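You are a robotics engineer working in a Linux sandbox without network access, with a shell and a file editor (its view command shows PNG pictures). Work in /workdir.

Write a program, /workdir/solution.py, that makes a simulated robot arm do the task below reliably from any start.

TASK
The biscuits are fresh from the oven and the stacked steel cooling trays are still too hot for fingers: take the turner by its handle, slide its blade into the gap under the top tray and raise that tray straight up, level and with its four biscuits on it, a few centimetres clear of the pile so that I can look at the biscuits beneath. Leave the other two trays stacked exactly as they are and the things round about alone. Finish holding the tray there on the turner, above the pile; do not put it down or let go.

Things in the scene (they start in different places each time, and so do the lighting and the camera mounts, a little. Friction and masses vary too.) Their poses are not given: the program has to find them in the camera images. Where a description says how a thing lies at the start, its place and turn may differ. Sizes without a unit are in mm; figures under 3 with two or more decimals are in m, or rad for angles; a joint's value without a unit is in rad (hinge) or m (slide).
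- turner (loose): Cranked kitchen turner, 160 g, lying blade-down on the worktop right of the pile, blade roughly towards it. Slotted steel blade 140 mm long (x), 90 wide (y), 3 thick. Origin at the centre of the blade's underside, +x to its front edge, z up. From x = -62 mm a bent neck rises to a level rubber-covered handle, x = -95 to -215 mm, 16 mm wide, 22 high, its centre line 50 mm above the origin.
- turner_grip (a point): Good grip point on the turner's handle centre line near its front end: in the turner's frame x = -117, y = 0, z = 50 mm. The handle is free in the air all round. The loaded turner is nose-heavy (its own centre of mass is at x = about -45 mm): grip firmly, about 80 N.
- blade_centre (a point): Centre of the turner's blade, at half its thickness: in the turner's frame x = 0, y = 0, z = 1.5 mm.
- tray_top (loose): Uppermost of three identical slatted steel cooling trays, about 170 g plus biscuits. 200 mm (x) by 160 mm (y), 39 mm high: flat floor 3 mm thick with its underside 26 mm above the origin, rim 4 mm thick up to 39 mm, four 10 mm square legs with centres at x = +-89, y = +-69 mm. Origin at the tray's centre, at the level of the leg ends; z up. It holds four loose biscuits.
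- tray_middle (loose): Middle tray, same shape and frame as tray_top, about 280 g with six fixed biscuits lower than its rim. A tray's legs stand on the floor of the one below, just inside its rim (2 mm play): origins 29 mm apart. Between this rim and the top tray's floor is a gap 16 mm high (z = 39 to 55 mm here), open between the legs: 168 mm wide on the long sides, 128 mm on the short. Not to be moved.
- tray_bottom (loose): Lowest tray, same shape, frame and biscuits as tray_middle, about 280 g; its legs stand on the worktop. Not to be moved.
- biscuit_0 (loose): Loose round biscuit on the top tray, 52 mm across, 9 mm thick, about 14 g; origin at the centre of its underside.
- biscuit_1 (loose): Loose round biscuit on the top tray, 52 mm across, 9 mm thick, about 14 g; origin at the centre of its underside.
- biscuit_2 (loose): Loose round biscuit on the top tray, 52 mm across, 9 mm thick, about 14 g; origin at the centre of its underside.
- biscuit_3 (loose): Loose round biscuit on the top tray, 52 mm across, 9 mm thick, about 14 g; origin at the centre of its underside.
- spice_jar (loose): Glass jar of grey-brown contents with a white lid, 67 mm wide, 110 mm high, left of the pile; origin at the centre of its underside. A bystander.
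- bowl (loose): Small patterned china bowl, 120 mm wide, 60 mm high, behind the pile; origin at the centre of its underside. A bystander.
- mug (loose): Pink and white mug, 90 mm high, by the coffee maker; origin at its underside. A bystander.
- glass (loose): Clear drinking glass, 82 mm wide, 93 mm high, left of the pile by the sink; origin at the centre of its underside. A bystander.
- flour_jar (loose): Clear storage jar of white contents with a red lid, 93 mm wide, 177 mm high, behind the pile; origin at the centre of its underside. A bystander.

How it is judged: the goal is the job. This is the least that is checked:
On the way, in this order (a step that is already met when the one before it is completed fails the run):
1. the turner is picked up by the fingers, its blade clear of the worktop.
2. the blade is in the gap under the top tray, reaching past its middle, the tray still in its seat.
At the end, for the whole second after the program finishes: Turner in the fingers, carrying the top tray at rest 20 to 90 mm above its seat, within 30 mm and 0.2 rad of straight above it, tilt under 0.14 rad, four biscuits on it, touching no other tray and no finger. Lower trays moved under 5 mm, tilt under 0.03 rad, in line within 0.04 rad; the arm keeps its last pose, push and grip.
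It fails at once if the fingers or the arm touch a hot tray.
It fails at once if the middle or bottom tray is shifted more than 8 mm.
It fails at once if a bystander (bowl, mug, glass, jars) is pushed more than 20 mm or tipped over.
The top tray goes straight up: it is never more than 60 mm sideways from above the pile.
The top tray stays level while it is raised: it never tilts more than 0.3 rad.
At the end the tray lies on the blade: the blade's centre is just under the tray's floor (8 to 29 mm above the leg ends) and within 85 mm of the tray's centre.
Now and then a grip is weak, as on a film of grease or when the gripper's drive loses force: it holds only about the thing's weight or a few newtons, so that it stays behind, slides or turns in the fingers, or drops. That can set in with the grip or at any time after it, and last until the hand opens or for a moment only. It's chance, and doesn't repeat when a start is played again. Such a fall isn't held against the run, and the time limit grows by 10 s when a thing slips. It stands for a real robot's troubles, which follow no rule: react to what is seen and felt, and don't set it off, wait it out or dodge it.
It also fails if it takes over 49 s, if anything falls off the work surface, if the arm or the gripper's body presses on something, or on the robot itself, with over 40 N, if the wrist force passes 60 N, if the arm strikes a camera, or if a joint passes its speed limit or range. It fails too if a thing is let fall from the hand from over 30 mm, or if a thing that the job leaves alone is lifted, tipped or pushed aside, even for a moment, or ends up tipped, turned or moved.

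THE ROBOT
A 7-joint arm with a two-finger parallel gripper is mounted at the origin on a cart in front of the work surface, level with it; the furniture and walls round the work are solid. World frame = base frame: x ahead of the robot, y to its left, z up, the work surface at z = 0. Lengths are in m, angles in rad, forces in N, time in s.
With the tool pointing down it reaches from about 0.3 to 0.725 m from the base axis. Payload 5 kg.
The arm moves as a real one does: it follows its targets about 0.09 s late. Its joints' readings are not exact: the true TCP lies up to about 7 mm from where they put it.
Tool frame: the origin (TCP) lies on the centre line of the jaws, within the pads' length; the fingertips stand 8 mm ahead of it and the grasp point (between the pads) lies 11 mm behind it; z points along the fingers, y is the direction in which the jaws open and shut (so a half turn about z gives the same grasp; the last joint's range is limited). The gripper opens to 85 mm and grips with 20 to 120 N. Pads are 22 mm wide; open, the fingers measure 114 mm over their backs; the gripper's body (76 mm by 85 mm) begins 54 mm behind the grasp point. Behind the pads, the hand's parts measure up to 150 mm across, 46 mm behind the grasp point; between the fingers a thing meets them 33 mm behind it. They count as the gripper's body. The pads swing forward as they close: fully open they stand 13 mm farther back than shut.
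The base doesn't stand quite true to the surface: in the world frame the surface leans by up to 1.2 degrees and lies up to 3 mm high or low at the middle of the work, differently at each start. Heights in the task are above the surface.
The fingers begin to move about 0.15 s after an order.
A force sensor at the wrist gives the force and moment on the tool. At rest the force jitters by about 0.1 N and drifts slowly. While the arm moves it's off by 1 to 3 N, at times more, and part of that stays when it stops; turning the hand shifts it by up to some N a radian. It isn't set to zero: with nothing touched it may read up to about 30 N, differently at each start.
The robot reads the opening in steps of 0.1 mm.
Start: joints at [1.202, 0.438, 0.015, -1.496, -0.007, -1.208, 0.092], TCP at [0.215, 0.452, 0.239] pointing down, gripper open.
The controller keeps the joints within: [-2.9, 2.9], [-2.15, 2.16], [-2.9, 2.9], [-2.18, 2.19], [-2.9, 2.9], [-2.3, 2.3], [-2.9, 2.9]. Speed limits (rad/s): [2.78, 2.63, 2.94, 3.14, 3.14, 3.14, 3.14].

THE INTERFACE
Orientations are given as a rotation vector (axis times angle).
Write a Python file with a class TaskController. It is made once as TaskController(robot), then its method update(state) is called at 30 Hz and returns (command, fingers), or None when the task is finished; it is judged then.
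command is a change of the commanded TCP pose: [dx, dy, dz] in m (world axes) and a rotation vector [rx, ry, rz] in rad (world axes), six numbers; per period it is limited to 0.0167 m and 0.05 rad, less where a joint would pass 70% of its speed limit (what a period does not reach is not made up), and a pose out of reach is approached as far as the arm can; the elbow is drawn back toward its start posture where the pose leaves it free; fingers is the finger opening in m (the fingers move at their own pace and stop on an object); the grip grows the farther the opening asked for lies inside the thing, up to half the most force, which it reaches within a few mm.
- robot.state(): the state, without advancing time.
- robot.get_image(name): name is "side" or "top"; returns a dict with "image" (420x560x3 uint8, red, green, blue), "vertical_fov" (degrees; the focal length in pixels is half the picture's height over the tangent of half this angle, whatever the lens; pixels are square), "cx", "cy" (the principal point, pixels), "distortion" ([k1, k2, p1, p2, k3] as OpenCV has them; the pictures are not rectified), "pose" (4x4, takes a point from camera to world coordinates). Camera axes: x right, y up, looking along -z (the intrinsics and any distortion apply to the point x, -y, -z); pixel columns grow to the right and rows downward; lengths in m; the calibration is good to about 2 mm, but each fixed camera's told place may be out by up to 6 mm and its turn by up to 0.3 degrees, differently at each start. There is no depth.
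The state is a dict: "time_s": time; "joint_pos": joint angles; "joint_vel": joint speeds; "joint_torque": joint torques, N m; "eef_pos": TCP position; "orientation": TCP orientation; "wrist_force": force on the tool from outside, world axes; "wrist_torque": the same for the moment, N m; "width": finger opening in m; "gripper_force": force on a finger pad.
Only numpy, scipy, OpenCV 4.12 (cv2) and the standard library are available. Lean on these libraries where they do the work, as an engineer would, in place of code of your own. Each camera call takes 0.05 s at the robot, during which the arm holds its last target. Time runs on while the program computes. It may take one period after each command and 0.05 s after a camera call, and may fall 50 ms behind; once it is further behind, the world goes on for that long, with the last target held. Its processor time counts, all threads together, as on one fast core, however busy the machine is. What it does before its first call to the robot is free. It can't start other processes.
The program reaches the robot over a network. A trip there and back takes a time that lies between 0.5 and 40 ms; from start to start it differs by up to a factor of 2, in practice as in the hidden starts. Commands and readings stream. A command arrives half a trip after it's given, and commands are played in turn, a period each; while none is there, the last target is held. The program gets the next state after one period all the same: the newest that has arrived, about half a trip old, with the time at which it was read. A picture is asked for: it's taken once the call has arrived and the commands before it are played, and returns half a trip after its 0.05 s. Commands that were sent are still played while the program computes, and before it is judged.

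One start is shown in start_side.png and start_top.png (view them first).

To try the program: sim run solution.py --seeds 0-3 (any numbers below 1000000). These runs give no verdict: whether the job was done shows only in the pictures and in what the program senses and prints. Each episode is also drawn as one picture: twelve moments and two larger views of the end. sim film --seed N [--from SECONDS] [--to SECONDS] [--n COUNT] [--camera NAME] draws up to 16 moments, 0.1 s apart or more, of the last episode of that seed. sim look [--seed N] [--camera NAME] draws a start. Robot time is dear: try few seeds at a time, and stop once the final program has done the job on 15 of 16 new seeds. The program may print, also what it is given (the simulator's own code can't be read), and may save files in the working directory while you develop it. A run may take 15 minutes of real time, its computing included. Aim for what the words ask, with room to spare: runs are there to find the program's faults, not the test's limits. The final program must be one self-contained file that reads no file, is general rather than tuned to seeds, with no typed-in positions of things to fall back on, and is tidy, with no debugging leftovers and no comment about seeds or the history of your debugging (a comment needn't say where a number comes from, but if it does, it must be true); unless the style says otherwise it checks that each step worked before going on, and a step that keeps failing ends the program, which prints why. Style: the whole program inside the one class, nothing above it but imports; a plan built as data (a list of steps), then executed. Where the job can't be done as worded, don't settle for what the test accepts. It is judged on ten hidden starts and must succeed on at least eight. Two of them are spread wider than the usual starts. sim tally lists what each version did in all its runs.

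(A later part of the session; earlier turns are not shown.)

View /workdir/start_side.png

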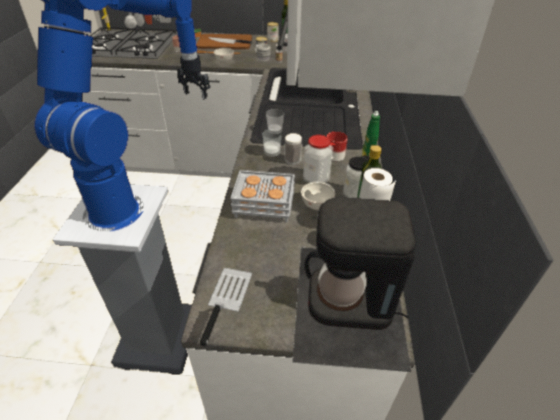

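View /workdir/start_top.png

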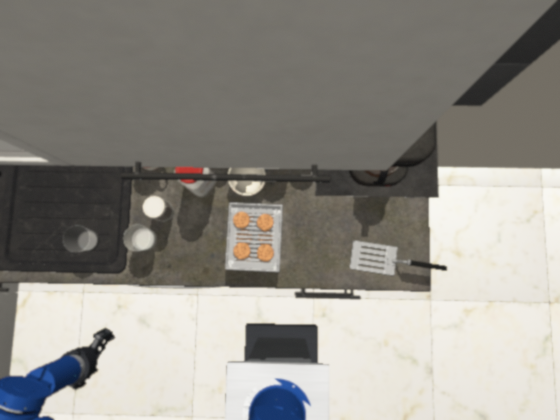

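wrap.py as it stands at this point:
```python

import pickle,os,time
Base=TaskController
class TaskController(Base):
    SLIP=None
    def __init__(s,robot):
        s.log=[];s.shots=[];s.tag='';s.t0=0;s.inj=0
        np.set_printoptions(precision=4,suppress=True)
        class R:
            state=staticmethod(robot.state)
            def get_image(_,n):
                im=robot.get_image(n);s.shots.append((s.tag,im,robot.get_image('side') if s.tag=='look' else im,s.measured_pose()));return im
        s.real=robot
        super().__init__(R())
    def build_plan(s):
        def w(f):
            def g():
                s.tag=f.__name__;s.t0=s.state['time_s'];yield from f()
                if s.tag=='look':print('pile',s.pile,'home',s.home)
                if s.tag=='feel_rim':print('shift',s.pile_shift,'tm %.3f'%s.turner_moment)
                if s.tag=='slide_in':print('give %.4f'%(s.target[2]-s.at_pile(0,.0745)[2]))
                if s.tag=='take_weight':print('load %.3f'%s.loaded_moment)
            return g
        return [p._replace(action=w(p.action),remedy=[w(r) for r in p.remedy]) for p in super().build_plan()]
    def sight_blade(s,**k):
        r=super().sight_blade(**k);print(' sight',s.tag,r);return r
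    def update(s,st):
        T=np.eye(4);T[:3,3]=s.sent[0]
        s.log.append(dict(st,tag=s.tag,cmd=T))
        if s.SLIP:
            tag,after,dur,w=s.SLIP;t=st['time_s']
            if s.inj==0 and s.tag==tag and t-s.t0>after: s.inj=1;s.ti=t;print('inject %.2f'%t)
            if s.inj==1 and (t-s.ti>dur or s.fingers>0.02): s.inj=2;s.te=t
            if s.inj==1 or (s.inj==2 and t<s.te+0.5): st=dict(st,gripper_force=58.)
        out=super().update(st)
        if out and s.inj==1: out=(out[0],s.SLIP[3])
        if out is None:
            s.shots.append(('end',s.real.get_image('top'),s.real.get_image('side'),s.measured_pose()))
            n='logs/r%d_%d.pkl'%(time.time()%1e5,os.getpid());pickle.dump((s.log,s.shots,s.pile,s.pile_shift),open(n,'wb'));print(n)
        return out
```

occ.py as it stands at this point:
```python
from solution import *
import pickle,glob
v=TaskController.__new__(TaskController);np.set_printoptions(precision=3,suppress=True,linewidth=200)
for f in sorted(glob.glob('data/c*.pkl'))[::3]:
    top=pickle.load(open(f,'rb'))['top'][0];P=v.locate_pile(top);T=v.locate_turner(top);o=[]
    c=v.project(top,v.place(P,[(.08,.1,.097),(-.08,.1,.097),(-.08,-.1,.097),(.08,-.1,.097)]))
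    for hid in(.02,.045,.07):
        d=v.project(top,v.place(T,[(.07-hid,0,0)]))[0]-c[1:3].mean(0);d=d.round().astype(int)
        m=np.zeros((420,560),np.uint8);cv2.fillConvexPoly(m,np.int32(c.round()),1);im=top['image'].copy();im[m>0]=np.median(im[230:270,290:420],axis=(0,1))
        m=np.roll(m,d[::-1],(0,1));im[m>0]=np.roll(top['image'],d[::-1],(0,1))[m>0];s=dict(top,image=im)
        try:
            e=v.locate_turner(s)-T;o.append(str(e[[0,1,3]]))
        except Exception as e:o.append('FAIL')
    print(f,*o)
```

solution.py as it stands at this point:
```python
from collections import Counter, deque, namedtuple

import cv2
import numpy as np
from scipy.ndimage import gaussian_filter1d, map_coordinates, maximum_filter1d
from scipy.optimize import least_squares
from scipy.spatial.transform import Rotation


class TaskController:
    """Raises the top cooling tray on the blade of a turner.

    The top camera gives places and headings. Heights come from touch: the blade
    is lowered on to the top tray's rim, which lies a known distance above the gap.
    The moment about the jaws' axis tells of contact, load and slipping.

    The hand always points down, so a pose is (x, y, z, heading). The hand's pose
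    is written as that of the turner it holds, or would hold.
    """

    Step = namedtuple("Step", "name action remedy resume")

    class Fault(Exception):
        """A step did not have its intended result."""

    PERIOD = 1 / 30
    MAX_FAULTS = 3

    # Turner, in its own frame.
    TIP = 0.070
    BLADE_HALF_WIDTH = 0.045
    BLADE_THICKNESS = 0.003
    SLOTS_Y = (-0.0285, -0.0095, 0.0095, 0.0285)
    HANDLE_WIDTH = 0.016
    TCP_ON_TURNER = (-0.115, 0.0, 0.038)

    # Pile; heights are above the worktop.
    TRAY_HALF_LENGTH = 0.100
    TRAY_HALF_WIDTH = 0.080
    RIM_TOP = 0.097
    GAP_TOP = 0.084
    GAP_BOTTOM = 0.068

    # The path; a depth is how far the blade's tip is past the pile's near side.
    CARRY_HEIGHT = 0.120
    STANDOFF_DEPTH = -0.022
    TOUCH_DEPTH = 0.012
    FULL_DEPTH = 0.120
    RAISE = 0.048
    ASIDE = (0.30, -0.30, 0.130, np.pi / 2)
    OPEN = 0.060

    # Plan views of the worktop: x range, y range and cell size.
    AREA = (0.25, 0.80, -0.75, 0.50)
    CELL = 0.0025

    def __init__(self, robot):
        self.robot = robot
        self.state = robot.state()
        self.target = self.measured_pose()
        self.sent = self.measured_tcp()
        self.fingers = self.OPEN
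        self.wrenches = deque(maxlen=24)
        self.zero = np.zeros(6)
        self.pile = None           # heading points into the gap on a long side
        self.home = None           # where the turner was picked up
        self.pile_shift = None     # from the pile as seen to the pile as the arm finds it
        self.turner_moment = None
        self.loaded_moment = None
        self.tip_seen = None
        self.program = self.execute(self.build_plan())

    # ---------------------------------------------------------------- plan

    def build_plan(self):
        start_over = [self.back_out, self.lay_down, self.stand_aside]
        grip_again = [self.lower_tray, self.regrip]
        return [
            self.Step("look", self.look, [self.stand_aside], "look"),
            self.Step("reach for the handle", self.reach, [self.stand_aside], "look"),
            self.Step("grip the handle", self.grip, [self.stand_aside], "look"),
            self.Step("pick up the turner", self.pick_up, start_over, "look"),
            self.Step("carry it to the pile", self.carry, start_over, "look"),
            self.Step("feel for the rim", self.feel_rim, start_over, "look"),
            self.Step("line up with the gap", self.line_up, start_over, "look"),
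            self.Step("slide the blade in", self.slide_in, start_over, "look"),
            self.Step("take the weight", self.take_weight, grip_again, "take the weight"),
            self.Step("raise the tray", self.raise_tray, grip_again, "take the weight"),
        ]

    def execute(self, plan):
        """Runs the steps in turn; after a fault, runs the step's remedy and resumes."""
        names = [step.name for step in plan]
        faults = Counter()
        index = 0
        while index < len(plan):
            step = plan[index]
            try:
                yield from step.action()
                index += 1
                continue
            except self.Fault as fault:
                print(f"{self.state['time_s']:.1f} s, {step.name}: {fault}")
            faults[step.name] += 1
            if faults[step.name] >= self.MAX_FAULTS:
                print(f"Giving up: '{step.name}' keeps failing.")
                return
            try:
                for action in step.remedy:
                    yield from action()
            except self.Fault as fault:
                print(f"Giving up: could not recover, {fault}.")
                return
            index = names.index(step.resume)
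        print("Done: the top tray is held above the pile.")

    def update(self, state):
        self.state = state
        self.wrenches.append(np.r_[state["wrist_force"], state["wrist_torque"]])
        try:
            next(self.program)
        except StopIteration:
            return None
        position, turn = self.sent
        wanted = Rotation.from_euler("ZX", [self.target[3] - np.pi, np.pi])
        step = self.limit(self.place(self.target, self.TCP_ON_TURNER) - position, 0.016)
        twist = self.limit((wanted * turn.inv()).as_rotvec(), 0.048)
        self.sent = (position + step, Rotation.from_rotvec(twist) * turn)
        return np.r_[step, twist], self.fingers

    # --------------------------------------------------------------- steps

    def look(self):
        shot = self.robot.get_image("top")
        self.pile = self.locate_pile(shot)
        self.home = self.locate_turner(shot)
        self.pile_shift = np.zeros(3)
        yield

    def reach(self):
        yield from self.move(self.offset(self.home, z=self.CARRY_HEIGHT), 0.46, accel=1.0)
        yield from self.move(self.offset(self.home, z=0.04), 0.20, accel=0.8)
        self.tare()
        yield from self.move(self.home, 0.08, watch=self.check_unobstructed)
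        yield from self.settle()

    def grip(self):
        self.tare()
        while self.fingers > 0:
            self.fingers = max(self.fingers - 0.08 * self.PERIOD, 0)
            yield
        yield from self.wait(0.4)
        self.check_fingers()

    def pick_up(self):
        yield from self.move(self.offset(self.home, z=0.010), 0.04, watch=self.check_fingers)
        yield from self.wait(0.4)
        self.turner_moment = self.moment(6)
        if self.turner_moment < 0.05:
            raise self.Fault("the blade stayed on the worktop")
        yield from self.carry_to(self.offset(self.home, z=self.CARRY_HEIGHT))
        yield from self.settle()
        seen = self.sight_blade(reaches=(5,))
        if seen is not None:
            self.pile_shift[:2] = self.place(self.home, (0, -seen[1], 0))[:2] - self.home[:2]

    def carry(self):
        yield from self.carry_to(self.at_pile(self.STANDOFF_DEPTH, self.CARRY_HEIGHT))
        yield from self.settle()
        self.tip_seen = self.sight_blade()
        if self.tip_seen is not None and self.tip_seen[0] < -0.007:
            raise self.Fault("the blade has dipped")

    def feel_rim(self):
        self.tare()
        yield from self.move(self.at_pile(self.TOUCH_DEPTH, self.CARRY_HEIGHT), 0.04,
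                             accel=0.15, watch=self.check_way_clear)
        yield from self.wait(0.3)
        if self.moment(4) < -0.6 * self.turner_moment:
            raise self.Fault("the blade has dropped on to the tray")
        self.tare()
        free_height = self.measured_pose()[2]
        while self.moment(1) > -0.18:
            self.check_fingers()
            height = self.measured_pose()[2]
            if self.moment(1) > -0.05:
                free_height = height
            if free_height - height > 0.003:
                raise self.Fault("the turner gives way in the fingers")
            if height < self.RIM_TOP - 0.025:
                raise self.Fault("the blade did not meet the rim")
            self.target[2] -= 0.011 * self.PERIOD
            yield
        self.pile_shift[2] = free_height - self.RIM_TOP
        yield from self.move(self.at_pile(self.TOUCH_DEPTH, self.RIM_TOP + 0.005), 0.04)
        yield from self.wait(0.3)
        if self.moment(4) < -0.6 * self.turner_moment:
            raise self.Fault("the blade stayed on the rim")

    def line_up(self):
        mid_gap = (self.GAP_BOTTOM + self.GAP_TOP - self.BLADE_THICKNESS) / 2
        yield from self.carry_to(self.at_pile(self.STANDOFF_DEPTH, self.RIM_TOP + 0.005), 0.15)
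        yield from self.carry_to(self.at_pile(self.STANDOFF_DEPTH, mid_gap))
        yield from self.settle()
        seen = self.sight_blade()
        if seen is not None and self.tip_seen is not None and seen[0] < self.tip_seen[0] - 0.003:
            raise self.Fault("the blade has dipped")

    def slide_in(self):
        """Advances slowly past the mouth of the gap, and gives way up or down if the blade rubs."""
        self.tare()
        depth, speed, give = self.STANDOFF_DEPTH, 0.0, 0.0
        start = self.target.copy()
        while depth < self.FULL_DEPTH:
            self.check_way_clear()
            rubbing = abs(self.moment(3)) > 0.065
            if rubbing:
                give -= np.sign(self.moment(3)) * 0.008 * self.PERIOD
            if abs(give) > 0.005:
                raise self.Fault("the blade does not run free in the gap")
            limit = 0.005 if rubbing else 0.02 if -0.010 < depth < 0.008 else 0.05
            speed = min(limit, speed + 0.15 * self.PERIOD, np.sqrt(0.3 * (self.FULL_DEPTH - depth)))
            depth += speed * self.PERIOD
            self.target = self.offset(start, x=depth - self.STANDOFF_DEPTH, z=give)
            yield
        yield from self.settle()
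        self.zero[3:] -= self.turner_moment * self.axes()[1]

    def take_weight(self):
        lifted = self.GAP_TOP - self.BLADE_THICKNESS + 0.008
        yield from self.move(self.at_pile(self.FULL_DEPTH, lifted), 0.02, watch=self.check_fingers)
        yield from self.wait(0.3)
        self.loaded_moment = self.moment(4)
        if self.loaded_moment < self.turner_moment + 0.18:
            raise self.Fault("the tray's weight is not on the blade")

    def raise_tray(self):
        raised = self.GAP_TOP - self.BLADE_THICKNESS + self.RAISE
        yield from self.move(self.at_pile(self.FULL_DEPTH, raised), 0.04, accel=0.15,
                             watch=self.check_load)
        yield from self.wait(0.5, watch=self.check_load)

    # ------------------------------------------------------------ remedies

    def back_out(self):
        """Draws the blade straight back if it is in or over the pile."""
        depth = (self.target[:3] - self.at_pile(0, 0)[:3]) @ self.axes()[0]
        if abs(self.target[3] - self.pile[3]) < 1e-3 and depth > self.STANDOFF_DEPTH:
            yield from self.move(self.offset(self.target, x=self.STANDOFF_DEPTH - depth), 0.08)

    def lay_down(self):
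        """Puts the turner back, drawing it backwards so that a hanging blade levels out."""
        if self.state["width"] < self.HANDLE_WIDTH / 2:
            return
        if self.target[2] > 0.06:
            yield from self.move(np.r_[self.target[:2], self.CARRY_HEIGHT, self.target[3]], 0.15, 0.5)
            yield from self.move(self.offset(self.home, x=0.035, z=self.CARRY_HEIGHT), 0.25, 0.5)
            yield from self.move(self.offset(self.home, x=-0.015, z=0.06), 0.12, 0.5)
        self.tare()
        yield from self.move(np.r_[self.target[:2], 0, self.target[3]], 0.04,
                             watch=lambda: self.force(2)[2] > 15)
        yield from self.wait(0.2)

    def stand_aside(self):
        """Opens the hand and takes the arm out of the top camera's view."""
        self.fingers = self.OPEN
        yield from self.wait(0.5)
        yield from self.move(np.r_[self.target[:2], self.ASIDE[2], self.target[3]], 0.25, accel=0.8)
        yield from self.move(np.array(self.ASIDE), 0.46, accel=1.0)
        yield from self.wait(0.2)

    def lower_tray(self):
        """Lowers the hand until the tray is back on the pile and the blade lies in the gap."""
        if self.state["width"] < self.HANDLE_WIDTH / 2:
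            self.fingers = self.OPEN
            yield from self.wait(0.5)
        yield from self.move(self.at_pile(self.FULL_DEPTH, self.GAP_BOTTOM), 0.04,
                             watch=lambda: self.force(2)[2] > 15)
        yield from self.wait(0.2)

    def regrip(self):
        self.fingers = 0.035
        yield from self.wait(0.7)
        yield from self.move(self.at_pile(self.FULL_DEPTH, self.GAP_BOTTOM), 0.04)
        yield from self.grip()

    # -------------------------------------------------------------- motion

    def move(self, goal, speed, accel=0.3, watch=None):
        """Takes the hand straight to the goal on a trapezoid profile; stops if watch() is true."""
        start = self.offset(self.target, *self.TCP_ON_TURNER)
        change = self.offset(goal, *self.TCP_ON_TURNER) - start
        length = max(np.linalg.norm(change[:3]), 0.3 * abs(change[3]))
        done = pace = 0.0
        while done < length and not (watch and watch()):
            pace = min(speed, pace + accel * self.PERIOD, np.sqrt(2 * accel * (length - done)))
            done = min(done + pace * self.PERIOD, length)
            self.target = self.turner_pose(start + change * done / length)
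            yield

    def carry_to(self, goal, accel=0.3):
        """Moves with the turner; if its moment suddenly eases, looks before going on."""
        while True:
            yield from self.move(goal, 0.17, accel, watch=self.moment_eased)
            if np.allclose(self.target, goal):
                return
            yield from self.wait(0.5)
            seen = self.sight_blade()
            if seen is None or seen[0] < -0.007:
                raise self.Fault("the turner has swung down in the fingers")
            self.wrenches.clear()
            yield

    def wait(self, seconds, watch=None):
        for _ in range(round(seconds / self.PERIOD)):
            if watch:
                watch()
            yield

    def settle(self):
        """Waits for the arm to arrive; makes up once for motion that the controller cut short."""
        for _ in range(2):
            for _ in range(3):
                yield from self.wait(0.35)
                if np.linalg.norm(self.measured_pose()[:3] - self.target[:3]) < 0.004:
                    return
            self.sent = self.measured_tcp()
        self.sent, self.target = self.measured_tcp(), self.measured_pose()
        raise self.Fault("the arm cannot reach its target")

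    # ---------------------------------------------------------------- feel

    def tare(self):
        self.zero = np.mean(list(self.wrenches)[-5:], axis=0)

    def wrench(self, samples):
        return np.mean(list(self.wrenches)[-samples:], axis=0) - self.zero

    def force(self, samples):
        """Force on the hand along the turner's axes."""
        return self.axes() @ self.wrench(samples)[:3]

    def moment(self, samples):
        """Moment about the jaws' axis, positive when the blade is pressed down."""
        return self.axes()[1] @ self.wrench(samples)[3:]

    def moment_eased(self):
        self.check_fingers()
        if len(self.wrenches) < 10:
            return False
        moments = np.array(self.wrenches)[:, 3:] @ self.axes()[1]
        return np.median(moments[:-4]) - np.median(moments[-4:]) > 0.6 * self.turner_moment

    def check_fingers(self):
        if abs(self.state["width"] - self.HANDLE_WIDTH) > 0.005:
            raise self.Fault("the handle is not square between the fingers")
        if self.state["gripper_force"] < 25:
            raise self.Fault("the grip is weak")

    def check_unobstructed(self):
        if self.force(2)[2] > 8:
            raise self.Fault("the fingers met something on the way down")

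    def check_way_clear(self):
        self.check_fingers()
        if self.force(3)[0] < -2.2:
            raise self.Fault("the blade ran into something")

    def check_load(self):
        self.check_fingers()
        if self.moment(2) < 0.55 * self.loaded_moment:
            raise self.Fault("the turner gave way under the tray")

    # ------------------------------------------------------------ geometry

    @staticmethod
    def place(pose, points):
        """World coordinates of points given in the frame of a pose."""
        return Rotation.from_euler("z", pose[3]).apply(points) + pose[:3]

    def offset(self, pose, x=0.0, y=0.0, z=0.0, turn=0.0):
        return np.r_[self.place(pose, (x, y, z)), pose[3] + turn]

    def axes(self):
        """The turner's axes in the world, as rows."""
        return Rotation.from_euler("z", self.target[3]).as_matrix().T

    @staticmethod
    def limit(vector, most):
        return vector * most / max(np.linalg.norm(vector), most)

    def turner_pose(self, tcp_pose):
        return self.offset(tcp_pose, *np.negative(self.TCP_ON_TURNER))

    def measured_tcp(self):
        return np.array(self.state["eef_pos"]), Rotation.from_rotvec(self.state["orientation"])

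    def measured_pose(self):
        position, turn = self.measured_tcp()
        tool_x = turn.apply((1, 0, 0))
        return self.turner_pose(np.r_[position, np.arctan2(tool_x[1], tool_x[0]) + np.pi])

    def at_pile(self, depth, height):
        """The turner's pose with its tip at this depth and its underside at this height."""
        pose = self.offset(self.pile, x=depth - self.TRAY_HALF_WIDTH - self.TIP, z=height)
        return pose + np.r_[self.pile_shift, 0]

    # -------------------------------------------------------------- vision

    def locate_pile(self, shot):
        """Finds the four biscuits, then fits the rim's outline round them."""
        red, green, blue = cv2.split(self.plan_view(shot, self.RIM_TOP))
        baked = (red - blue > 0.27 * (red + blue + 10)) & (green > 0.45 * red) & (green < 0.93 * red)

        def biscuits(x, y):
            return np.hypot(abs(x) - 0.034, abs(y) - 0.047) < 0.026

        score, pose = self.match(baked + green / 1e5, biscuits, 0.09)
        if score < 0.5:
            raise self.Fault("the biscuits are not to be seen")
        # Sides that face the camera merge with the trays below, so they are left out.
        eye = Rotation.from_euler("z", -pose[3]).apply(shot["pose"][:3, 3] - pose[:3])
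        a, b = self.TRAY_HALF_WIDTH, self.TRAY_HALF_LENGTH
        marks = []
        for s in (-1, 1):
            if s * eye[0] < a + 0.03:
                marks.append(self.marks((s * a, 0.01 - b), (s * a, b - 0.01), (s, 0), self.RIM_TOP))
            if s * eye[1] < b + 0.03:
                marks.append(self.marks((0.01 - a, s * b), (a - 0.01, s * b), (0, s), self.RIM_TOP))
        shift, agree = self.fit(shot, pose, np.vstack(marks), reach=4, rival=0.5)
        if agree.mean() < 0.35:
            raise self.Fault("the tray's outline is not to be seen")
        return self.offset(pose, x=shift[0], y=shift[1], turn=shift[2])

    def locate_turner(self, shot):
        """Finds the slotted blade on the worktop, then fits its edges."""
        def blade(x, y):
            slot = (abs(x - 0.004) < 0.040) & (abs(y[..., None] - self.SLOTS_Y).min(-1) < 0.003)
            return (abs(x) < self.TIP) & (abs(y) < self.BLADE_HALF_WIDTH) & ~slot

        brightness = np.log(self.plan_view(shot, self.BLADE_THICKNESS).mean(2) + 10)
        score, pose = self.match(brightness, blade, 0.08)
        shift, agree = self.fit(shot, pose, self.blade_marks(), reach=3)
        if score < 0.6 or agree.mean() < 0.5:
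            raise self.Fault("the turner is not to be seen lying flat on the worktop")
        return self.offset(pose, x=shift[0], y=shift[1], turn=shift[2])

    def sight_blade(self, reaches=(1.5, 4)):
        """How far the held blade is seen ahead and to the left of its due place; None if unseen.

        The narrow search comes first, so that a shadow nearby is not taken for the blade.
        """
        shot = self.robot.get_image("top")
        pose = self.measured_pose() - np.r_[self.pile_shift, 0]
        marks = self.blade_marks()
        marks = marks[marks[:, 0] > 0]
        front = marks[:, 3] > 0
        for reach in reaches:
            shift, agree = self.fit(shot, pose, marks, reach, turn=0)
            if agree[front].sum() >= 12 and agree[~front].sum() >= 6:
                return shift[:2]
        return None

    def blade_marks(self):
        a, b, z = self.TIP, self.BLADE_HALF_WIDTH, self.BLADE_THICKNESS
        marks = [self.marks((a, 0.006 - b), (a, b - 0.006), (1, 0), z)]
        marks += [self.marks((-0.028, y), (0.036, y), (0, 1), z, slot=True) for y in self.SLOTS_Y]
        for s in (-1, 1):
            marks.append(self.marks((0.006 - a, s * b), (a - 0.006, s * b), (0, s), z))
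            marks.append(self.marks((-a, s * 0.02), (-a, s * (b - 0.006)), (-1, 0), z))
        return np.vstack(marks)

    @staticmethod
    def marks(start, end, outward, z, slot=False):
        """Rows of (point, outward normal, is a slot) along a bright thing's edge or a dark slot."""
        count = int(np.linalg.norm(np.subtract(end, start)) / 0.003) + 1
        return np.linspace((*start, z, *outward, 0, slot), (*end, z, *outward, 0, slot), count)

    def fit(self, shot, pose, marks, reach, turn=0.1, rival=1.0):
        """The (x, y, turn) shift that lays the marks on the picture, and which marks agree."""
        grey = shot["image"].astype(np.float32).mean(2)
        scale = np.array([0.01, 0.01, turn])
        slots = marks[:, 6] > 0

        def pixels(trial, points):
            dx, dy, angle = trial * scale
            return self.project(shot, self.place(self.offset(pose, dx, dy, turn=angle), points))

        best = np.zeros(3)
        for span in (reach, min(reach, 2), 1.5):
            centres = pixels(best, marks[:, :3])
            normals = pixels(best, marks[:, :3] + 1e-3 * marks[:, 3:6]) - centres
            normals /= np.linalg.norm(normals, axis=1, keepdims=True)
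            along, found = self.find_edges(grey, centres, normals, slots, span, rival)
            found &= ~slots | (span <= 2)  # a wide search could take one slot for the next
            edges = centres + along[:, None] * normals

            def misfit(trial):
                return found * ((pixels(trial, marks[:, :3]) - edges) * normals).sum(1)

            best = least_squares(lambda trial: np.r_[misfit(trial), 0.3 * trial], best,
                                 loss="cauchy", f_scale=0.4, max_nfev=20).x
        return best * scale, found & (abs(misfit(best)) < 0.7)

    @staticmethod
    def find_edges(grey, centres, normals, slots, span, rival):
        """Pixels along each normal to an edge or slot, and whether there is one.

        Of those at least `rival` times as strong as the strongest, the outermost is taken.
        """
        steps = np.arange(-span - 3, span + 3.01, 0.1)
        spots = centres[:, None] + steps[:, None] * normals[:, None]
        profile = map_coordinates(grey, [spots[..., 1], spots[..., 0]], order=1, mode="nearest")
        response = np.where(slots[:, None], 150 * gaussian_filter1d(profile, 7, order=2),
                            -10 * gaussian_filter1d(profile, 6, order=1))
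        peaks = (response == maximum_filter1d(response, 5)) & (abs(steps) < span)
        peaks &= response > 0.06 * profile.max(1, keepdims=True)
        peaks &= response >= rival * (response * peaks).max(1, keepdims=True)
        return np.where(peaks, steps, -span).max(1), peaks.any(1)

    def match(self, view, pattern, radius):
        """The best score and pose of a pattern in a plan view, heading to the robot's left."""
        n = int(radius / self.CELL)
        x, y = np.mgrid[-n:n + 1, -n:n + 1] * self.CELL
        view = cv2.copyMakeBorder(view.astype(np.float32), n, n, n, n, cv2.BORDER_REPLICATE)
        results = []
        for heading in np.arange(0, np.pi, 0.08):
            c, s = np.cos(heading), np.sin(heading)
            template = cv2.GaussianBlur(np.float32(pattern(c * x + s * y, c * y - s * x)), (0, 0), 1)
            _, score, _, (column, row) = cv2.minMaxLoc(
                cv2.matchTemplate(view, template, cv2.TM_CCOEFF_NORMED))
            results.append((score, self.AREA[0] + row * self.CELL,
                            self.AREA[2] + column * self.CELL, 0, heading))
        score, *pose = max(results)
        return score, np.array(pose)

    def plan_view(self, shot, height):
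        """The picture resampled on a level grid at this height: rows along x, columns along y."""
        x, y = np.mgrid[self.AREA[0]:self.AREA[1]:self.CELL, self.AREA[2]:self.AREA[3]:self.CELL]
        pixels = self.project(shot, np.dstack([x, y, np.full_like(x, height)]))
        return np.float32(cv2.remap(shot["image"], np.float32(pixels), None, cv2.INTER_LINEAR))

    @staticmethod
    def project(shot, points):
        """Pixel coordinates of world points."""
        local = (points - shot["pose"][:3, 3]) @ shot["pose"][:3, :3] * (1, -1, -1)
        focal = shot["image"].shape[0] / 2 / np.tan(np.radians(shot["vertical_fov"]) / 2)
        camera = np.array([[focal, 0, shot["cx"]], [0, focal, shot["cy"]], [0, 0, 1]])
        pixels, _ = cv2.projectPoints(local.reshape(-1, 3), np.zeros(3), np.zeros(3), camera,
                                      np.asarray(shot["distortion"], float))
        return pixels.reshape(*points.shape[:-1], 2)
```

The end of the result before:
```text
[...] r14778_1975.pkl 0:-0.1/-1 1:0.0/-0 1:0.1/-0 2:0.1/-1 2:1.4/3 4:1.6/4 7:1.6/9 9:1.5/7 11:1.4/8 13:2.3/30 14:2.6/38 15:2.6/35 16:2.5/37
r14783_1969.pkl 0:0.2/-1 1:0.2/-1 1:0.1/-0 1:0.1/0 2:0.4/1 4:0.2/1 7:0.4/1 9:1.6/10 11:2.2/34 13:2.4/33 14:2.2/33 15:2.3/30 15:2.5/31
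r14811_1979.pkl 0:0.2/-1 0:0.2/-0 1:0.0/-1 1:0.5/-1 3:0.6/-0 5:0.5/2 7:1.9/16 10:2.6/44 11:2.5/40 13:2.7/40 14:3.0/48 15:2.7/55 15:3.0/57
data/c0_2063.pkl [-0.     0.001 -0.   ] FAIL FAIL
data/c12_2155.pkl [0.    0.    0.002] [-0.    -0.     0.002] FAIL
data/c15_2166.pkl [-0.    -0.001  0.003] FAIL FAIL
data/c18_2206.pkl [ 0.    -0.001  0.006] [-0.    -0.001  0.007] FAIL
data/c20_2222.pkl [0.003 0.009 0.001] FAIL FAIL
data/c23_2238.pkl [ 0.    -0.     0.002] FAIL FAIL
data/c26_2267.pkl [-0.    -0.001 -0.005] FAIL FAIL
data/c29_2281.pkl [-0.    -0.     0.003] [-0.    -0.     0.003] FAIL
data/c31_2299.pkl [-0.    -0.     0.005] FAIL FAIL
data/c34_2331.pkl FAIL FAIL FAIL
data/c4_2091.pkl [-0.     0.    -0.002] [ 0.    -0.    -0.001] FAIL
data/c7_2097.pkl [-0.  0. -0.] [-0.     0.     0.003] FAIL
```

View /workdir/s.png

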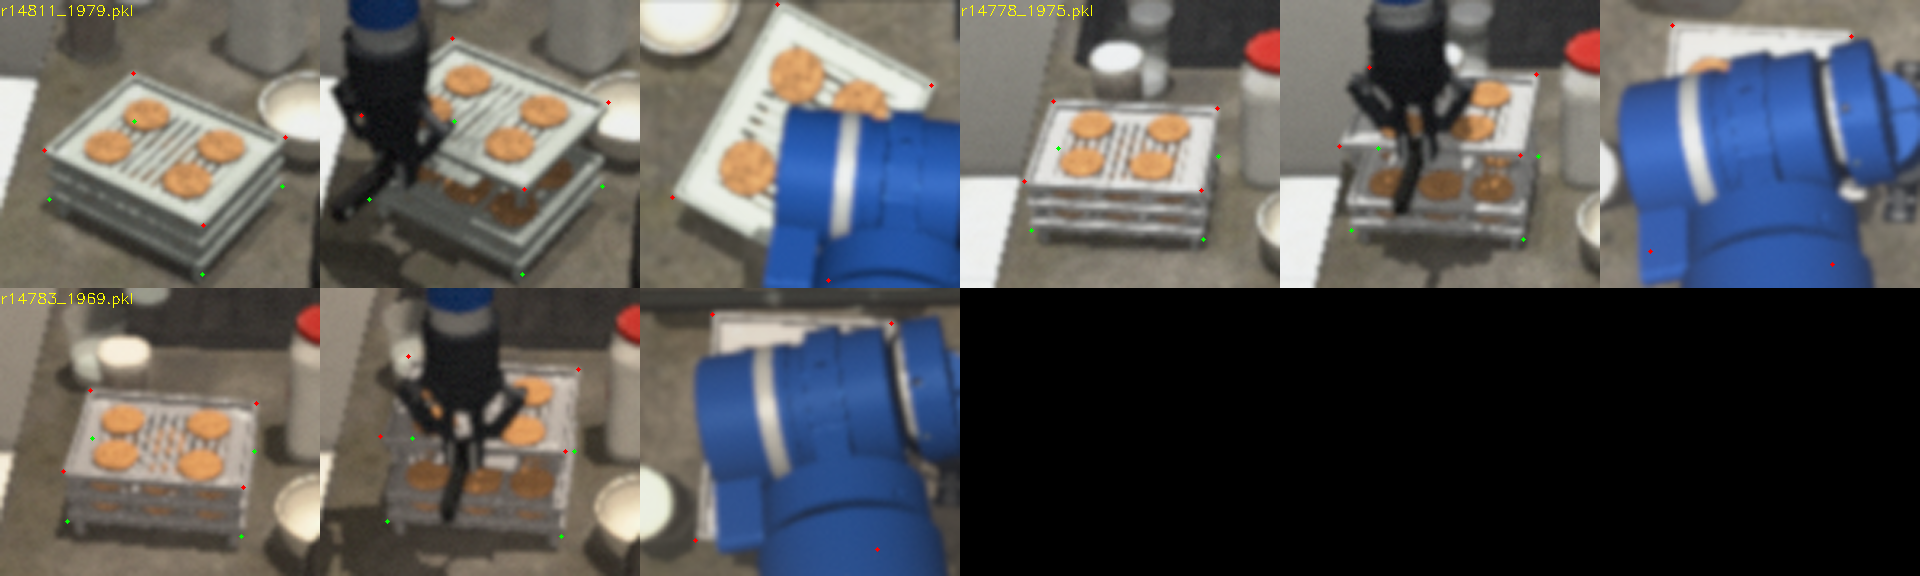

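```bash
cd /workdir; python3 - <<'E'
s=open('solution.py').read()
def rep(a,b):
    global s
    assert s.count(a)==1,(a,s.count(a)); s=s.replace(a,b)
def between(a,b,new):
    global s
    i=s.index(a); j=s.index(b,i); s=s[:i]+new+s[j:]
rep('''    The hand always points down, so a pose is (x, y, z, heading). The hand's pose
    is written as that of the turner it holds, or would hold.
''','''    A pose is (x, y, z, heading). The hand's pose is written as that of the level
    turner it holds, or would hold. The hand points down, except that it leans back
    by as much as the turner is felt to droop in the fingers.
''')
rep("TCP_ON_TURNER = (-0.115, 0.0, 0.038)","TCP_ON_TURNER = (-0.112, 0.0, 0.038)")
rep("    GAP_BOTTOM = 0.068\n","    GAP_BOTTOM = 0.068\n    HEADROOM = (GAP_TOP - GAP_BOTTOM - BLADE_THICKNESS) / 2\n")
rep("CARRY_HEIGHT = 0.120","CARRY_HEIGHT = 0.126")
rep("TOUCH_DEPTH = 0.012","TOUCH_DEPTH = 0.013")
rep("FULL_DEPTH = 0.120","FULL_DEPTH = 0.121")
rep("    OPEN = 0.060\n","    EASY_REACH_X = (0.33, 0.62)\n    MAX_SKEW = 0.12\n    MAX_DROOP = 0.2\n    OPEN = 0.060\n")
rep('''        self.state = robot.state()
''','''        self.state = robot.state()
        self.droop = 0.0           # how far the turner has turned nose-down in the fingers
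''')
rep("        self.home = None           # where the turner was picked up\n","        self.found = None          # where the turner lies\n        self.clearing = None       # the same, drawn back from whatever is close or above\n")
rep("        self.tip_seen = None\n","")
rep('''        wanted = Rotation.from_euler("ZX", [self.target[3] - np.pi, np.pi])
        step = self.limit(self.place(self.target, self.TCP_ON_TURNER) - position, 0.016)''','''        wanted = Rotation.from_euler("ZY", [self.target[3], np.pi - self.droop])
        step = self.limit(self.place(self.target, self.tcp_offset()) - position, 0.016)''')
between("    def look(self):","    # ------------------------------------------------------------ remedies",'''    def look(self):
        shot = self.robot.get_image("top")
        pile = self.locate_pile(shot)
        self.found, tip_covered = self.locate_turner(shot, pile)
        self.clearing = self.drawn_back(self.found, pile, 0.04 if tip_covered else 0.0)
        self.pile = np.r_[pile[:3], self.entry_heading(pile)]
        self.pile_shift = np.zeros(3)
        yield

    def reach(self):
        yield from self.move(self.offset(self.found, z=self.CARRY_HEIGHT), 0.46, accel=1.0)
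        yield from self.move(self.offset(self.found, z=0.04), 0.20, accel=0.8)
        self.tare()
        yield from self.move(self.found, 0.08, watch=self.check_unobstructed)
        yield from self.settle()

    def grip(self):
        self.tare()
        while self.fingers > 0:
            self.fingers = max(self.fingers - 0.08 * self.PERIOD, 0)
            yield
        yield from self.wait(0.4)
        self.check_fingers()

    def pick_up(self):
        yield from self.move(self.offset(self.found, z=0.010), 0.04, watch=self.check_fingers)
        yield from self.wait(0.4)
        self.turner_moment = self.moment(6)
        if self.turner_moment < 0.05:
            raise self.Fault("the blade stayed on the worktop")
        yield from self.carry_to(self.offset(self.clearing, z=0.010))
        yield from self.carry_to(self.offset(self.clearing, z=self.CARRY_HEIGHT))
        yield from self.settle()
        seen = self.sight_blade(reaches=(5,))
        if seen is not None:
            self.pile_shift -= seen[1] * self.axes()[1]

    def carry(self):
        yield from self.carry_to(self.at_pile(self.STANDOFF_DEPTH, self.CARRY_HEIGHT))
        yield from self.settle()
        seen = self.sight_blade()
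        if seen is not None:
            self.check_not_swung(seen)
            self.pile_shift -= np.clip(seen, -0.005, 0.005) @ self.axes()[:2]

    def feel_rim(self):
        self.tare()
        yield from self.move(self.at_pile(self.TOUCH_DEPTH, self.CARRY_HEIGHT), 0.04,
                             accel=0.15, watch=self.check_way_clear)
        yield from self.wait(0.3)
        if self.moment(4) < -0.6 * self.turner_moment:
            raise self.Fault("the blade has dropped on to the tray")
        self.tare()
        free_height = self.measured_pose()[2]
        while self.moment(1) > -0.18:
            self.check_fingers()
            height = self.measured_pose()[2]
            if self.moment(1) > -0.05:
                free_height = height
            if free_height - height > 0.004:
                raise self.Fault("the turner gives way in the fingers")
            if height < self.RIM_TOP - 0.025:
                raise self.Fault("the blade did not meet the rim")
            self.target[2] -= 0.011 * self.PERIOD
            yield
        self.pile_shift[2] = free_height - self.RIM_TOP
        yield from self.move(self.at_pile(self.TOUCH_DEPTH, self.RIM_TOP + 0.005), 0.04)
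        yield from self.wait(0.3)
        if self.moment(4) < -0.6 * self.turner_moment:
            raise self.Fault("the blade stayed on the rim")

    def line_up(self):
        yield from self.carry_to(self.at_pile(self.STANDOFF_DEPTH, self.RIM_TOP + 0.005), 0.15)
        yield from self.carry_to(self.at_pile(self.STANDOFF_DEPTH, self.GAP_BOTTOM + self.HEADROOM))
        yield from self.settle()
        seen = self.sight_blade()
        if seen is not None:
            self.check_not_swung(seen)

    def slide_in(self):
        """Advances slowly past the mouth of the gap, and gives way wherever the blade rubs."""
        self.tare()
        depth, speed, give, levelled = self.STANDOFF_DEPTH, 0.0, 0.0, False
        start = self.target.copy()
        while depth < self.FULL_DEPTH:
            self.check_way_clear()
            if self.moment(3) > 0.065 and depth > 0.035 and not levelled:
                # The tip went in freely, so it is the rear of the blade that is too high.
                yield from self.lean_back((self.HEADROOM - give) / depth)
                yield from self.wait(0.2)
                speed, levelled = 0.0, True
            rubbing = abs(self.moment(3)) > 0.065
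            if rubbing:
                give -= np.sign(self.moment(3)) * 0.008 * self.PERIOD
            if abs(give) > 0.005:
                raise self.Fault("the blade does not run free in the gap")
            limit = 0.005 if rubbing else 0.02 if -0.010 < depth < 0.008 else 0.05
            speed = min(limit, speed + 0.15 * self.PERIOD, np.sqrt(0.3 * (self.FULL_DEPTH - depth)))
            depth += speed * self.PERIOD
            self.target = self.offset(start, x=depth - self.STANDOFF_DEPTH, z=give)
            yield
        yield from self.settle()
        self.zero[3:] -= self.turner_moment * self.axes()[1]

    def take_weight(self):
        """Rises until the tray lies on the blade; if its near side rose first, levels the blade."""
        loaded = self.turner_moment + 0.17
        unloaded_force = self.bare_force()
        free_height = self.measured_pose()[2]
        while self.moment(2) < loaded:
            self.check_fingers()
            height = self.measured_pose()[2]
            if self.force(2)[2] > unloaded_force - 0.8:
                free_height = height
            if height - self.pile_shift[2] > self.GAP_TOP + 0.008:
                raise self.Fault("the tray's weight is not on the blade")
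            self.target[2] += 0.02 * self.PERIOD
            yield
        spread = self.measured_pose()[2] - free_height
        if spread > 0.005:
            yield from self.lean_back((spread - 0.002) / self.FULL_DEPTH)
        yield from self.wait(0.3)
        self.loaded_moment = self.moment(4)
        if self.loaded_moment < loaded:
            raise self.Fault("the tray's weight did not stay on the blade")

    def raise_tray(self):
        raised = self.GAP_TOP - self.BLADE_THICKNESS + self.RAISE
        yield from self.move(self.at_pile(self.FULL_DEPTH, raised), 0.04, accel=0.15,
                             watch=self.check_load)
        yield from self.wait(0.5, watch=self.check_load)

''')
rep('''        unloaded_force = self.bare_force()
''','')
rep("if self.force(2)[2] > unloaded_force - 0.8:","if self.force(2)[2] > -self.turner_weight - 0.8:")
rep("        self.turner_moment = self.moment(6)\n","        self.turner_weight, self.turner_moment = -self.force(6)[2], self.moment(6)\n")
rep("        self.turner_moment = None\n","        self.turner_weight = None\n        self.turner_moment = None\n")
rep('''        self.zero[3:] -= self.turner_moment * self.axes()[1]
''','''        # From here on, as after a fresh grip, the readings include the turner's own load.
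        self.zero -= np.r_[0, 0, -self.turner_weight, self.turner_moment * self.axes()[1]]
''')
between("    def lay_down(self):","    def lower_tray",'''    def lay_down(self):
        """Puts the turner back, drawing it backwards so that a hanging blade levels out."""
        if self.state["width"] < self.HANDLE_WIDTH / 2:
            return
        if self.target[2] > 0.04:
            if np.linalg.norm(self.target[:2] - self.clearing[:2]) > 0.03:
                yield from self.move(self.at_height(self.CARRY_HEIGHT), 0.15, accel=0.5)
                above = self.offset(self.clearing, x=0.03, z=self.CARRY_HEIGHT)
                yield from self.move(above, 0.25, accel=0.5)
            yield from self.move(self.offset(self.clearing, x=-0.02, z=0.04), 0.12, accel=0.5)
        self.tare()
        yield from self.move(self.at_height(0), 0.04, watch=lambda: self.force(2)[2] > 15)
        yield from self.wait(0.2)

    def stand_aside(self):
        """Opens the hand and takes the arm out of the top camera's view."""
        self.fingers = self.OPEN
        yield from self.wait(0.5)
        yield from self.move(self.at_height(self.ASIDE[2]), 0.25, accel=0.8)
        yield from self.lean_back(-self.droop)
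        yield from self.move(np.array(self.ASIDE), 0.46, accel=1.0)
        yield from self.wait(0.2)

''')
rep("start = self.offset(self.target, *self.TCP_ON_TURNER)","start = self.offset(self.target, *self.tcp_offset())")
rep("change = self.offset(goal, *self.TCP_ON_TURNER) - start","change = self.offset(goal, *self.tcp_offset()) - start")
rep("        while done < length and not","        while done < length - 1e-9 and not")
rep('''            yield from self.wait(0.5)
            seen = self.sight_blade()
            if seen is None or seen[0] < -0.007:
                raise self.Fault("the turner has swung down in the fingers")
            self.wrenches.clear()
            yield
''','''            yield from self.wait(0.35, watch=self.check_fingers)
            self.check_not_swung(self.sight_blade())
            self.wrenches.clear()
            yield

    def lean_back(self, angle):
        """Turns the hand about the blade's tip, lowering the handle."""
        goal = min(self.droop + angle, self.MAX_DROOP)
        while abs(goal - self.droop) > 1e-9:
            self.droop += np.clip(goal - self.droop, -0.1 * self.PERIOD, 0.1 * self.PERIOD)
            yield
''')
rep('''    def check_unobstructed(self):''','''    def check_not_swung(self, seen):
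        if seen is None or seen[0] < -0.007:
            raise self.Fault("the turner has swung down in the fingers")

    def check_unobstructed(self):''')
rep('''    def turner_pose(self, tcp_pose):
        return self.offset(tcp_pose, *np.negative(self.TCP_ON_TURNER))
''','''    def tcp_offset(self):
        tip = np.array([self.TIP, 0, 0])
        return tip + Rotation.from_euler("y", -self.droop).apply(self.TCP_ON_TURNER - tip)

    def turner_pose(self, tcp_pose):
        return self.offset(tcp_pose, *-self.tcp_offset())
''')
rep('''        return pose + np.r_[self.pile_shift, 0]
''','''        return pose + np.r_[self.pile_shift, 0]

    def at_height(self, height):
        return np.r_[self.target[:2], height, self.target[3]]

    def drawn_back(self, turner, pile, least):
        """The turner's pose, moved back along its handle until the blade is well clear of the pile."""
        outline = self.blade_marks()[:, :3]
        for back in np.arange(least, 0.18, 0.005):
            pose = self.offset(turner, x=-back)
            local = self.relative(pile, self.place(pose, outline))
            if (abs(local[:, :2]) - (self.TRAY_HALF_WIDTH, self.TRAY_HALF_LENGTH)).max(1).min() > 0.04:
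                break
        return pose

    def entry_heading(self, pile):
        """Square to the pile's long side, or a little askew if the hand would be at its limits."""
        arm = self.TRAY_HALF_WIDTH - self.STANDOFF_DEPTH + self.TIP - self.TCP_ON_TURNER[0]
        easy = np.arccos(np.clip((pile[0] - np.array(self.EASY_REACH_X)) / arm, -1, 1))
        return np.clip(np.clip(pile[3], *easy), pile[3] - self.MAX_SKEW, pile[3] + self.MAX_SKEW)
''')
rep('''    def offset(self, pose,''','''    @staticmethod
    def relative(pose, points):
        """World points in the frame of a pose."""
        return Rotation.from_euler("z", -pose[3]).apply(points - pose[:3])

    def offset(self, pose,''')
rep('''eye = Rotation.from_euler("z", -pose[3]).apply(shot["pose"][:3, 3] - pose[:3])''','''eye = self.relative(pose, shot["pose"][:3, 3])''')
between("    def locate_turner","    def sight_blade",'''    def locate_turner(self, shot, pile):
        """The turner's pose on the worktop, and whether something covers its tip.

        The tip may lie under the pile, so the search is for the rear of the blade.
        """
        rear = 0.035

        def blade(x, y):
            x = x - rear
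            slot = (abs(x - 0.004) < 0.040) & (abs(y[..., None] - self.SLOTS_Y).min(-1) < 0.003)
            return (abs(x) < self.TIP) & (abs(y) < self.BLADE_HALF_WIDTH) & ~slot

        corners = [(i * self.TRAY_HALF_WIDTH, j * self.TRAY_HALF_LENGTH, z)
                   for i in (-1, 1) for j in (-1, 1) for z in (0.026, self.RIM_TOP)]
        outline = cv2.convexHull(np.float32(self.project(shot, self.place(pile, corners))))
        image = cv2.fillConvexPoly(shot["image"].copy(), np.int32(outline.round()), (128, 128, 128))
        view = self.plan_view(dict(shot, image=image), self.BLADE_THICKNESS)
        score, pose = self.match(np.log(view.mean(2) + 10), blade, 0.055)
        pose = self.offset(pose, x=rear)

        marks = self.blade_marks()
        pixels = self.project(shot, self.place(pose, marks[:, :3]))
        marks = marks[[cv2.pointPolygonTest(outline, tuple(p), True) < -3 for p in pixels]]
        if score > 0.5 and len(marks) > 40:
            shift, agree = self.fit(shot, pose, marks, reach=3)
            if agree.mean() > 0.6:
                tip_covered = agree[marks[:, 3] > 0].sum() < 22
                return self.offset(pose, x=shift[0], y=shift[1], turn=shift[2]), tip_covered
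        raise self.Fault("the turner is not to be seen lying flat on the worktop")

''')
open('solution.py','w').write(s)
w=open('wrap.py').read()
w=w.replace("print('pile',s.pile,'home',s.home)","print('pile',s.pile,'found',s.found,'back %.3f'%np.linalg.norm(s.found-s.clearing))").replace("s.at_pile(0,.0745)[2]))","s.at_pile(0,.0745)[2]),'droop %.3f'%s.droop)").replace("print('load %.3f'%s.loaded_moment)","print('load %.3f droop %.3f'%(s.loaded_moment,s.droop))")
open('wrap.py','w').write(w)
E
cat > occ.py <<'E'
from solution import *
import pickle,glob
class V(TaskController):
    def match(s,*a):
        r=super().match(*a);s.sc=r[0];return r
    def fit(s,*a,**k):
        r=super().fit(*a,**k);s.ag=r[1].mean();return r
v=V.__new__(V);np.set_printoptions(precision=3,suppress=True,linewidth=200)
for n,f in enumerate(sorted(glob.glob('data/c*.pkl')+glob.glob('old/*'))):
    top=pickle.load(open(f,'rb'))['top'][0];P=v.locate_pile(top);ps=(v.sc,v.ag);T,cov=v.locate_turner(top,P);o=['%.2f %.2f | %.2f %.2f'%(*ps,v.sc,v.ag),T,cov,'back %.3f skew %.2f'%(np.linalg.norm(v.drawn_back(T,P,0.04*cov)-T),v.entry_heading(P)-P[3])]
    c=v.project(top,v.place(P,[(.08,.1,.097),(-.08,.1,.097),(-.08,-.1,.097),(.08,-.1,.097)]))
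    for hid in(.045,.07) if n%4==0 else ():
        d=v.project(top,v.place(T,[(.07-hid,0,0)]))[0]-c[1:3].mean(0);d=d.round().astype(int)
        m=np.zeros((420,560),np.uint8);cv2.fillConvexPoly(m,np.int32(c.round()),1);im=top['image'].copy();im[m>0]=np.median(im[230:270,290:420],axis=(0,1))
        m=np.roll(m,d[::-1],(0,1));im[m>0]=np.roll(top['image'],d[::-1],(0,1))[m>0];s=dict(top,image=im)
        try:
            e=v.locate_turner(s,v.locate_pile(s))[0]-T;o.append(str(e[[0,1,3]])+'%.2f'%v.sc)
        except V.Fault as e:o.append('FAIL %.2f %.2f'%(v.sc,v.ag))
    print(f,*o)
E
python3 occ.py
```

```text
data/c0_2063.pkl 0.81 0.70 | 0.95 1.00 [ 0.478 -0.231  0.     1.654] False back 0.000 skew 0.00 [-0.     0.     0.001]0.95 [-0.     0.     0.002]0.86
data/c10_2134.pkl 0.90 0.71 | 0.95 1.00 [ 0.534 -0.309  0.     1.451] False back 0.000 skew 0.00
data/c11_2137.pkl 0.87 0.99 | 0.91 1.00 [ 0.538 -0.311  0.     1.555] False back 0.000 skew 0.00
data/c12_2155.pkl 0.85 0.99 | 0.95 1.00 [ 0.538 -0.242  0.     1.584] False back 0.000 skew 0.00
data/c13_2158.pkl 0.80 0.99 | 0.98 1.00 [ 0.463 -0.122  0.     1.915] False back 0.000 skew 0.00 [-0.    -0.     0.005]0.94 [-0.    -0.     0.003]0.81
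data/c14_2174.pkl 0.80 1.00 | 0.97 1.00 [ 0.487 -0.241  0.     2.065] False back 0.000 skew 0.00
data/c15_2166.pkl 0.83 1.00 | 0.97 1.00 [ 0.45  -0.314  0.     1.428] False back 0.000 skew 0.00
data/c16_2187.pkl 0.87 0.98 | 0.96 1.00 [ 0.458 -0.168  0.     1.704] False back 0.000 skew -0.02
data/c17_2190.pkl 0.88 0.56 | 0.90 1.00 [ 0.489 -0.216  0.     1.64 ] False back 0.000 skew 0.00 [-0.    -0.     0.005]0.87 [-0.    -0.     0.009]0.80
data/c18_2206.pkl 0.83 1.00 | 0.96 1.00 [ 0.471 -0.242  0.     1.97 ] False back 0.000 skew 0.00
data/c19_2203.pkl 0.85 0.97 | 0.95 1.00 [ 0.484 -0.298  0.     1.585] False back 0.000 skew 0.00
data/c1_2061.pkl 0.84 1.00 | 0.97 1.00 [ 0.532 -0.313  0.     1.542] False back 0.000 skew 0.00
data/c20_2222.pkl 0.87 0.78 | 0.94 1.00 [ 0.502 -0.131  0.     1.271] True back 0.080 skew 0.00 [ 0.    -0.    -0.002]0.95 [-0.     0.     0.002]0.91
data/c21_2219.pkl 0.78 0.97 | 0.95 1.00 [ 0.524 -0.151  0.     1.561] True back 0.040 skew 0.00
data/c22_2235.pkl 0.84 1.00 | 0.97 1.00 [ 0.572 -0.238  0.     1.396] False back 0.000 skew 0.00
data/c23_2238.pkl 0.89 0.50 | 0.95 0.98 [ 0.494 -0.229  0.     1.769] False back 0.000 skew 0.00
data/c24_2254.pkl 0.82 1.00 | 0.98 1.00 [ 0.6   -0.122  0.     1.829] False back 0.000 skew 0.00 [ 0.    -0.001  0.004]0.97 [-0.    -0.001  0.008]0.81
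data/c25_2251.pkl 0.88 0.98 | 0.97 1.00 [ 0.479 -0.299  0.     1.752] False back 0.000 skew 0.00
data/c26_2267.pkl 0.87 1.00 | 0.97 1.00 [ 0.483 -0.279  0.     1.359] False back 0.000 skew -0.03
data/c27_2275.pkl 0.81 1.00 | 0.96 1.00 [ 0.496 -0.208  0.     1.533] False back 0.010 skew 0.00
data/c28_2278.pkl 0.82 0.70 | 0.95 1.00 [ 0.533 -0.186  0.     1.867] False back 0.000 skew 0.00 [ 0.    -0.     0.003]0.95 [-0.    -0.     0.007]0.84
data/c29_2281.pkl 0.85 0.73 | 0.93 1.00 [ 0.498 -0.22   0.     1.637] False back 0.000 skew 0.00
data/c2_2059.pkl 0.84 0.78 | 0.96 1.00 [ 0.543 -0.097  0.     1.716] False back 0.000 skew -0.12
data/c30_2302.pkl 0.89 0.92 | 0.95 1.00 [ 0.483 -0.154  0.     2.029] False back 0.000 skew 0.00
data/c31_2299.pkl 0.83 0.50 | 0.93 1.00 [ 0.467 -0.323  0.     1.868] False back 0.000 skew 0.00 [-0.    -0.     0.003]0.84 [-0. -0.  0.]0.77
data/c32_2310.pkl 0.82 0.79 | 0.95 1.00 [ 0.527 -0.314  0.     1.193] False back 0.000 skew 0.00
data/c33_2313.pkl 0.84 1.00 | 0.92 1.00 [ 0.554 -0.11   0.     1.18 ] False back 0.000 skew -0.12
data/c34_2331.pkl 0.89 1.00 | 0.96 1.00 [ 0.583 -0.174  0.     1.894] False back 0.000 skew 0.00
data/c35_2334.pkl 0.88 0.97 | 0.95 1.00 [ 0.48  -0.319  0.     1.182] False back 0.000 skew 0.00 [-0.001 -0.001  0.001]0.95 [-0.001 -0.001 -0.   ]0.90
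data/c3_2064.pkl 0.86 0.96 | 0.97 1.00 [ 0.571 -0.248  0.     1.866] False back 0.000 skew 0.00
data/c4_2091.pkl 0.82 1.00 | 0.96 1.00 [ 0.512 -0.155  0.     1.684] False back 0.000 skew -0.01
data/c5_2100.pkl 0.81 0.97 | 0.95 1.00 [ 0.542 -0.164  0.     1.81 ] False back 0.000 skew 0.00
data/c6_2094.pkl 0.87 0.97 | 0.97 1.00 [ 0.487 -0.208  0.     1.432] False back 0.000 skew 0.00 [ 0.    -0.    -0.003]0.97 [ 0.    -0.    -0.005]0.81
data/c7_2097.pkl 0.87 0.70 | 0.95 1.00 [ 0.509 -0.205  0.     1.768] False back 0.000 skew 0.00
data/c8_2123.pkl 0.84 1.00 | 0.97 1.00 [ 0.555 -0.32   0.     1.431] False back 0.000 skew 0.00
data/c9_2126.pkl 0.83 1.00 | 0.96 0.97 [ 0.522 -0.307  0.     1.215] False back 0.000 skew 0.00
old/c0_869.pkl 0.86 0.97 | 0.95 1.00 [ 0.519 -0.096  0.     1.522] False back 0.000 skew 0.00 [0.    0.    0.003]0.95 [0. 0. 0.]0.86
old/c10_994.pkl 0.83 0.86 | 0.96 1.00 [ 0.5   -0.312  0.     1.643] False back 0.000 skew 0.00
old/c11_993.pkl 0.85 0.85 | 0.95 1.00 [ 0.523 -0.193  0.     1.661] False back 0.000 skew 0.00
old/c12_1025.pkl 0.83 1.00 | 0.97 1.00 [ 0.537 -0.111  0.     1.302] False back 0.000 skew 0.00
old/c13_1031.pkl 0.85 0.80 | 0.94 1.00 [ 0.517 -0.244  0.     1.517] False back 0.000 skew 0.00 [ 0.     0.    -0.002]0.94 [ 0.     0.    -0.004]0.83
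old/c14_1028.pkl 0.84 0.88 | 0.97 1.00 [ 0.472 -0.163  0.     1.206] False back 0.000 skew 0.00
old/c15_1034.pkl 0.81 1.00 | 0.96 1.00 [ 0.565 -0.202  0.     1.842] False back 0.000 skew 0.00
old/c16_1060.pkl 0.87 0.83 | 0.96 1.00 [ 0.506 -0.231  0.     1.512] False back 0.000 skew 0.00
old/c17_1063.pkl 0.88 1.00 | 0.97 1.00 [ 0.561 -0.101  0.     1.966] False back 0.000 skew 0.00 [-0.    -0.     0.003]0.91 [-0.    -0.     0.003]0.83
old/c18_1076.pkl 0.82 1.00 | 0.97 1.00 [ 0.519 -0.25   0.     1.28 ] False back 0.000 skew 0.00
old/c19_1057.pkl 0.86 0.78 | 0.94 1.00 [ 0.558 -0.259  0.     1.494] False back 0.000 skew 0.00
old/c1_872.pkl 0.84 0.95 | 0.95 1.00 [ 0.588 -0.173  0.     1.608] False back 0.000 skew 0.00
old/c20_1089.pkl 0.84 0.85 | 0.84 1.00 [ 0.506 -0.168  0.     1.401] False back 0.000 skew 0.00 [-0.    -0.001  0.002]0.84 [-0.    -0.001  0.004]0.80
old/c21_1092.pkl 0.86 0.91 | 0.93 1.00 [ 0.524 -0.242  0.     1.595] False back 0.000 skew 0.00
old/c22_1103.pkl 0.86 0.65 | 0.94 1.00 [ 0.492 -0.296  0.     1.541] False back 0.000 skew 0.00
old/c23_1100.pkl 0.81 0.95 | 0.97 1.00 [ 0.589 -0.101  0.     1.779] False back 0.000 skew 0.00
old/c2_868.pkl 0.83 0.78 | 0.97 1.00 [ 0.534 -0.237  0.     1.732] False back 0.000 skew 0.00 [-0.    -0.     0.007]0.93 [-0.    -0.     0.008]0.84
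old/c3_870.pkl 0.82 0.94 | 0.96 1.00 [ 0.469 -0.308  0.     1.401] False back 0.000 skew 0.00
old/c4_911.pkl 0.85 0.99 | 0.94 1.00 [ 0.548 -0.274  0.     0.99 ] False back 0.000 skew 0.00
old/c5_914.pkl 0.81 0.86 | 0.96 1.00 [ 0.579 -0.238  0.     1.27 ] False back 0.000 skew 0.00
old/c6_908.pkl 0.81 1.00 | 0.97 1.00 [ 0.582 -0.192  0.     1.889] False back 0.000 skew 0.00 [ 0.    -0.001  0.003]0.96 [-0.    -0.001  0.005]0.80
old/c7_917.pkl 0.86 1.00 | 0.96 1.00 [ 0.548 -0.314  0.     1.623] False back 0.000 skew 0.00
old/c8_995.pkl 0.86 0.99 | 0.95 1.00 [ 0.502 -0.282  0.     1.699] False back 0.000 skew 0.00
old/c9_992.pkl 0.84 0.99 | 0.97 1.00 [ 0.493 -0.233  0.     1.188] False back 0.000 skew 0.00
```

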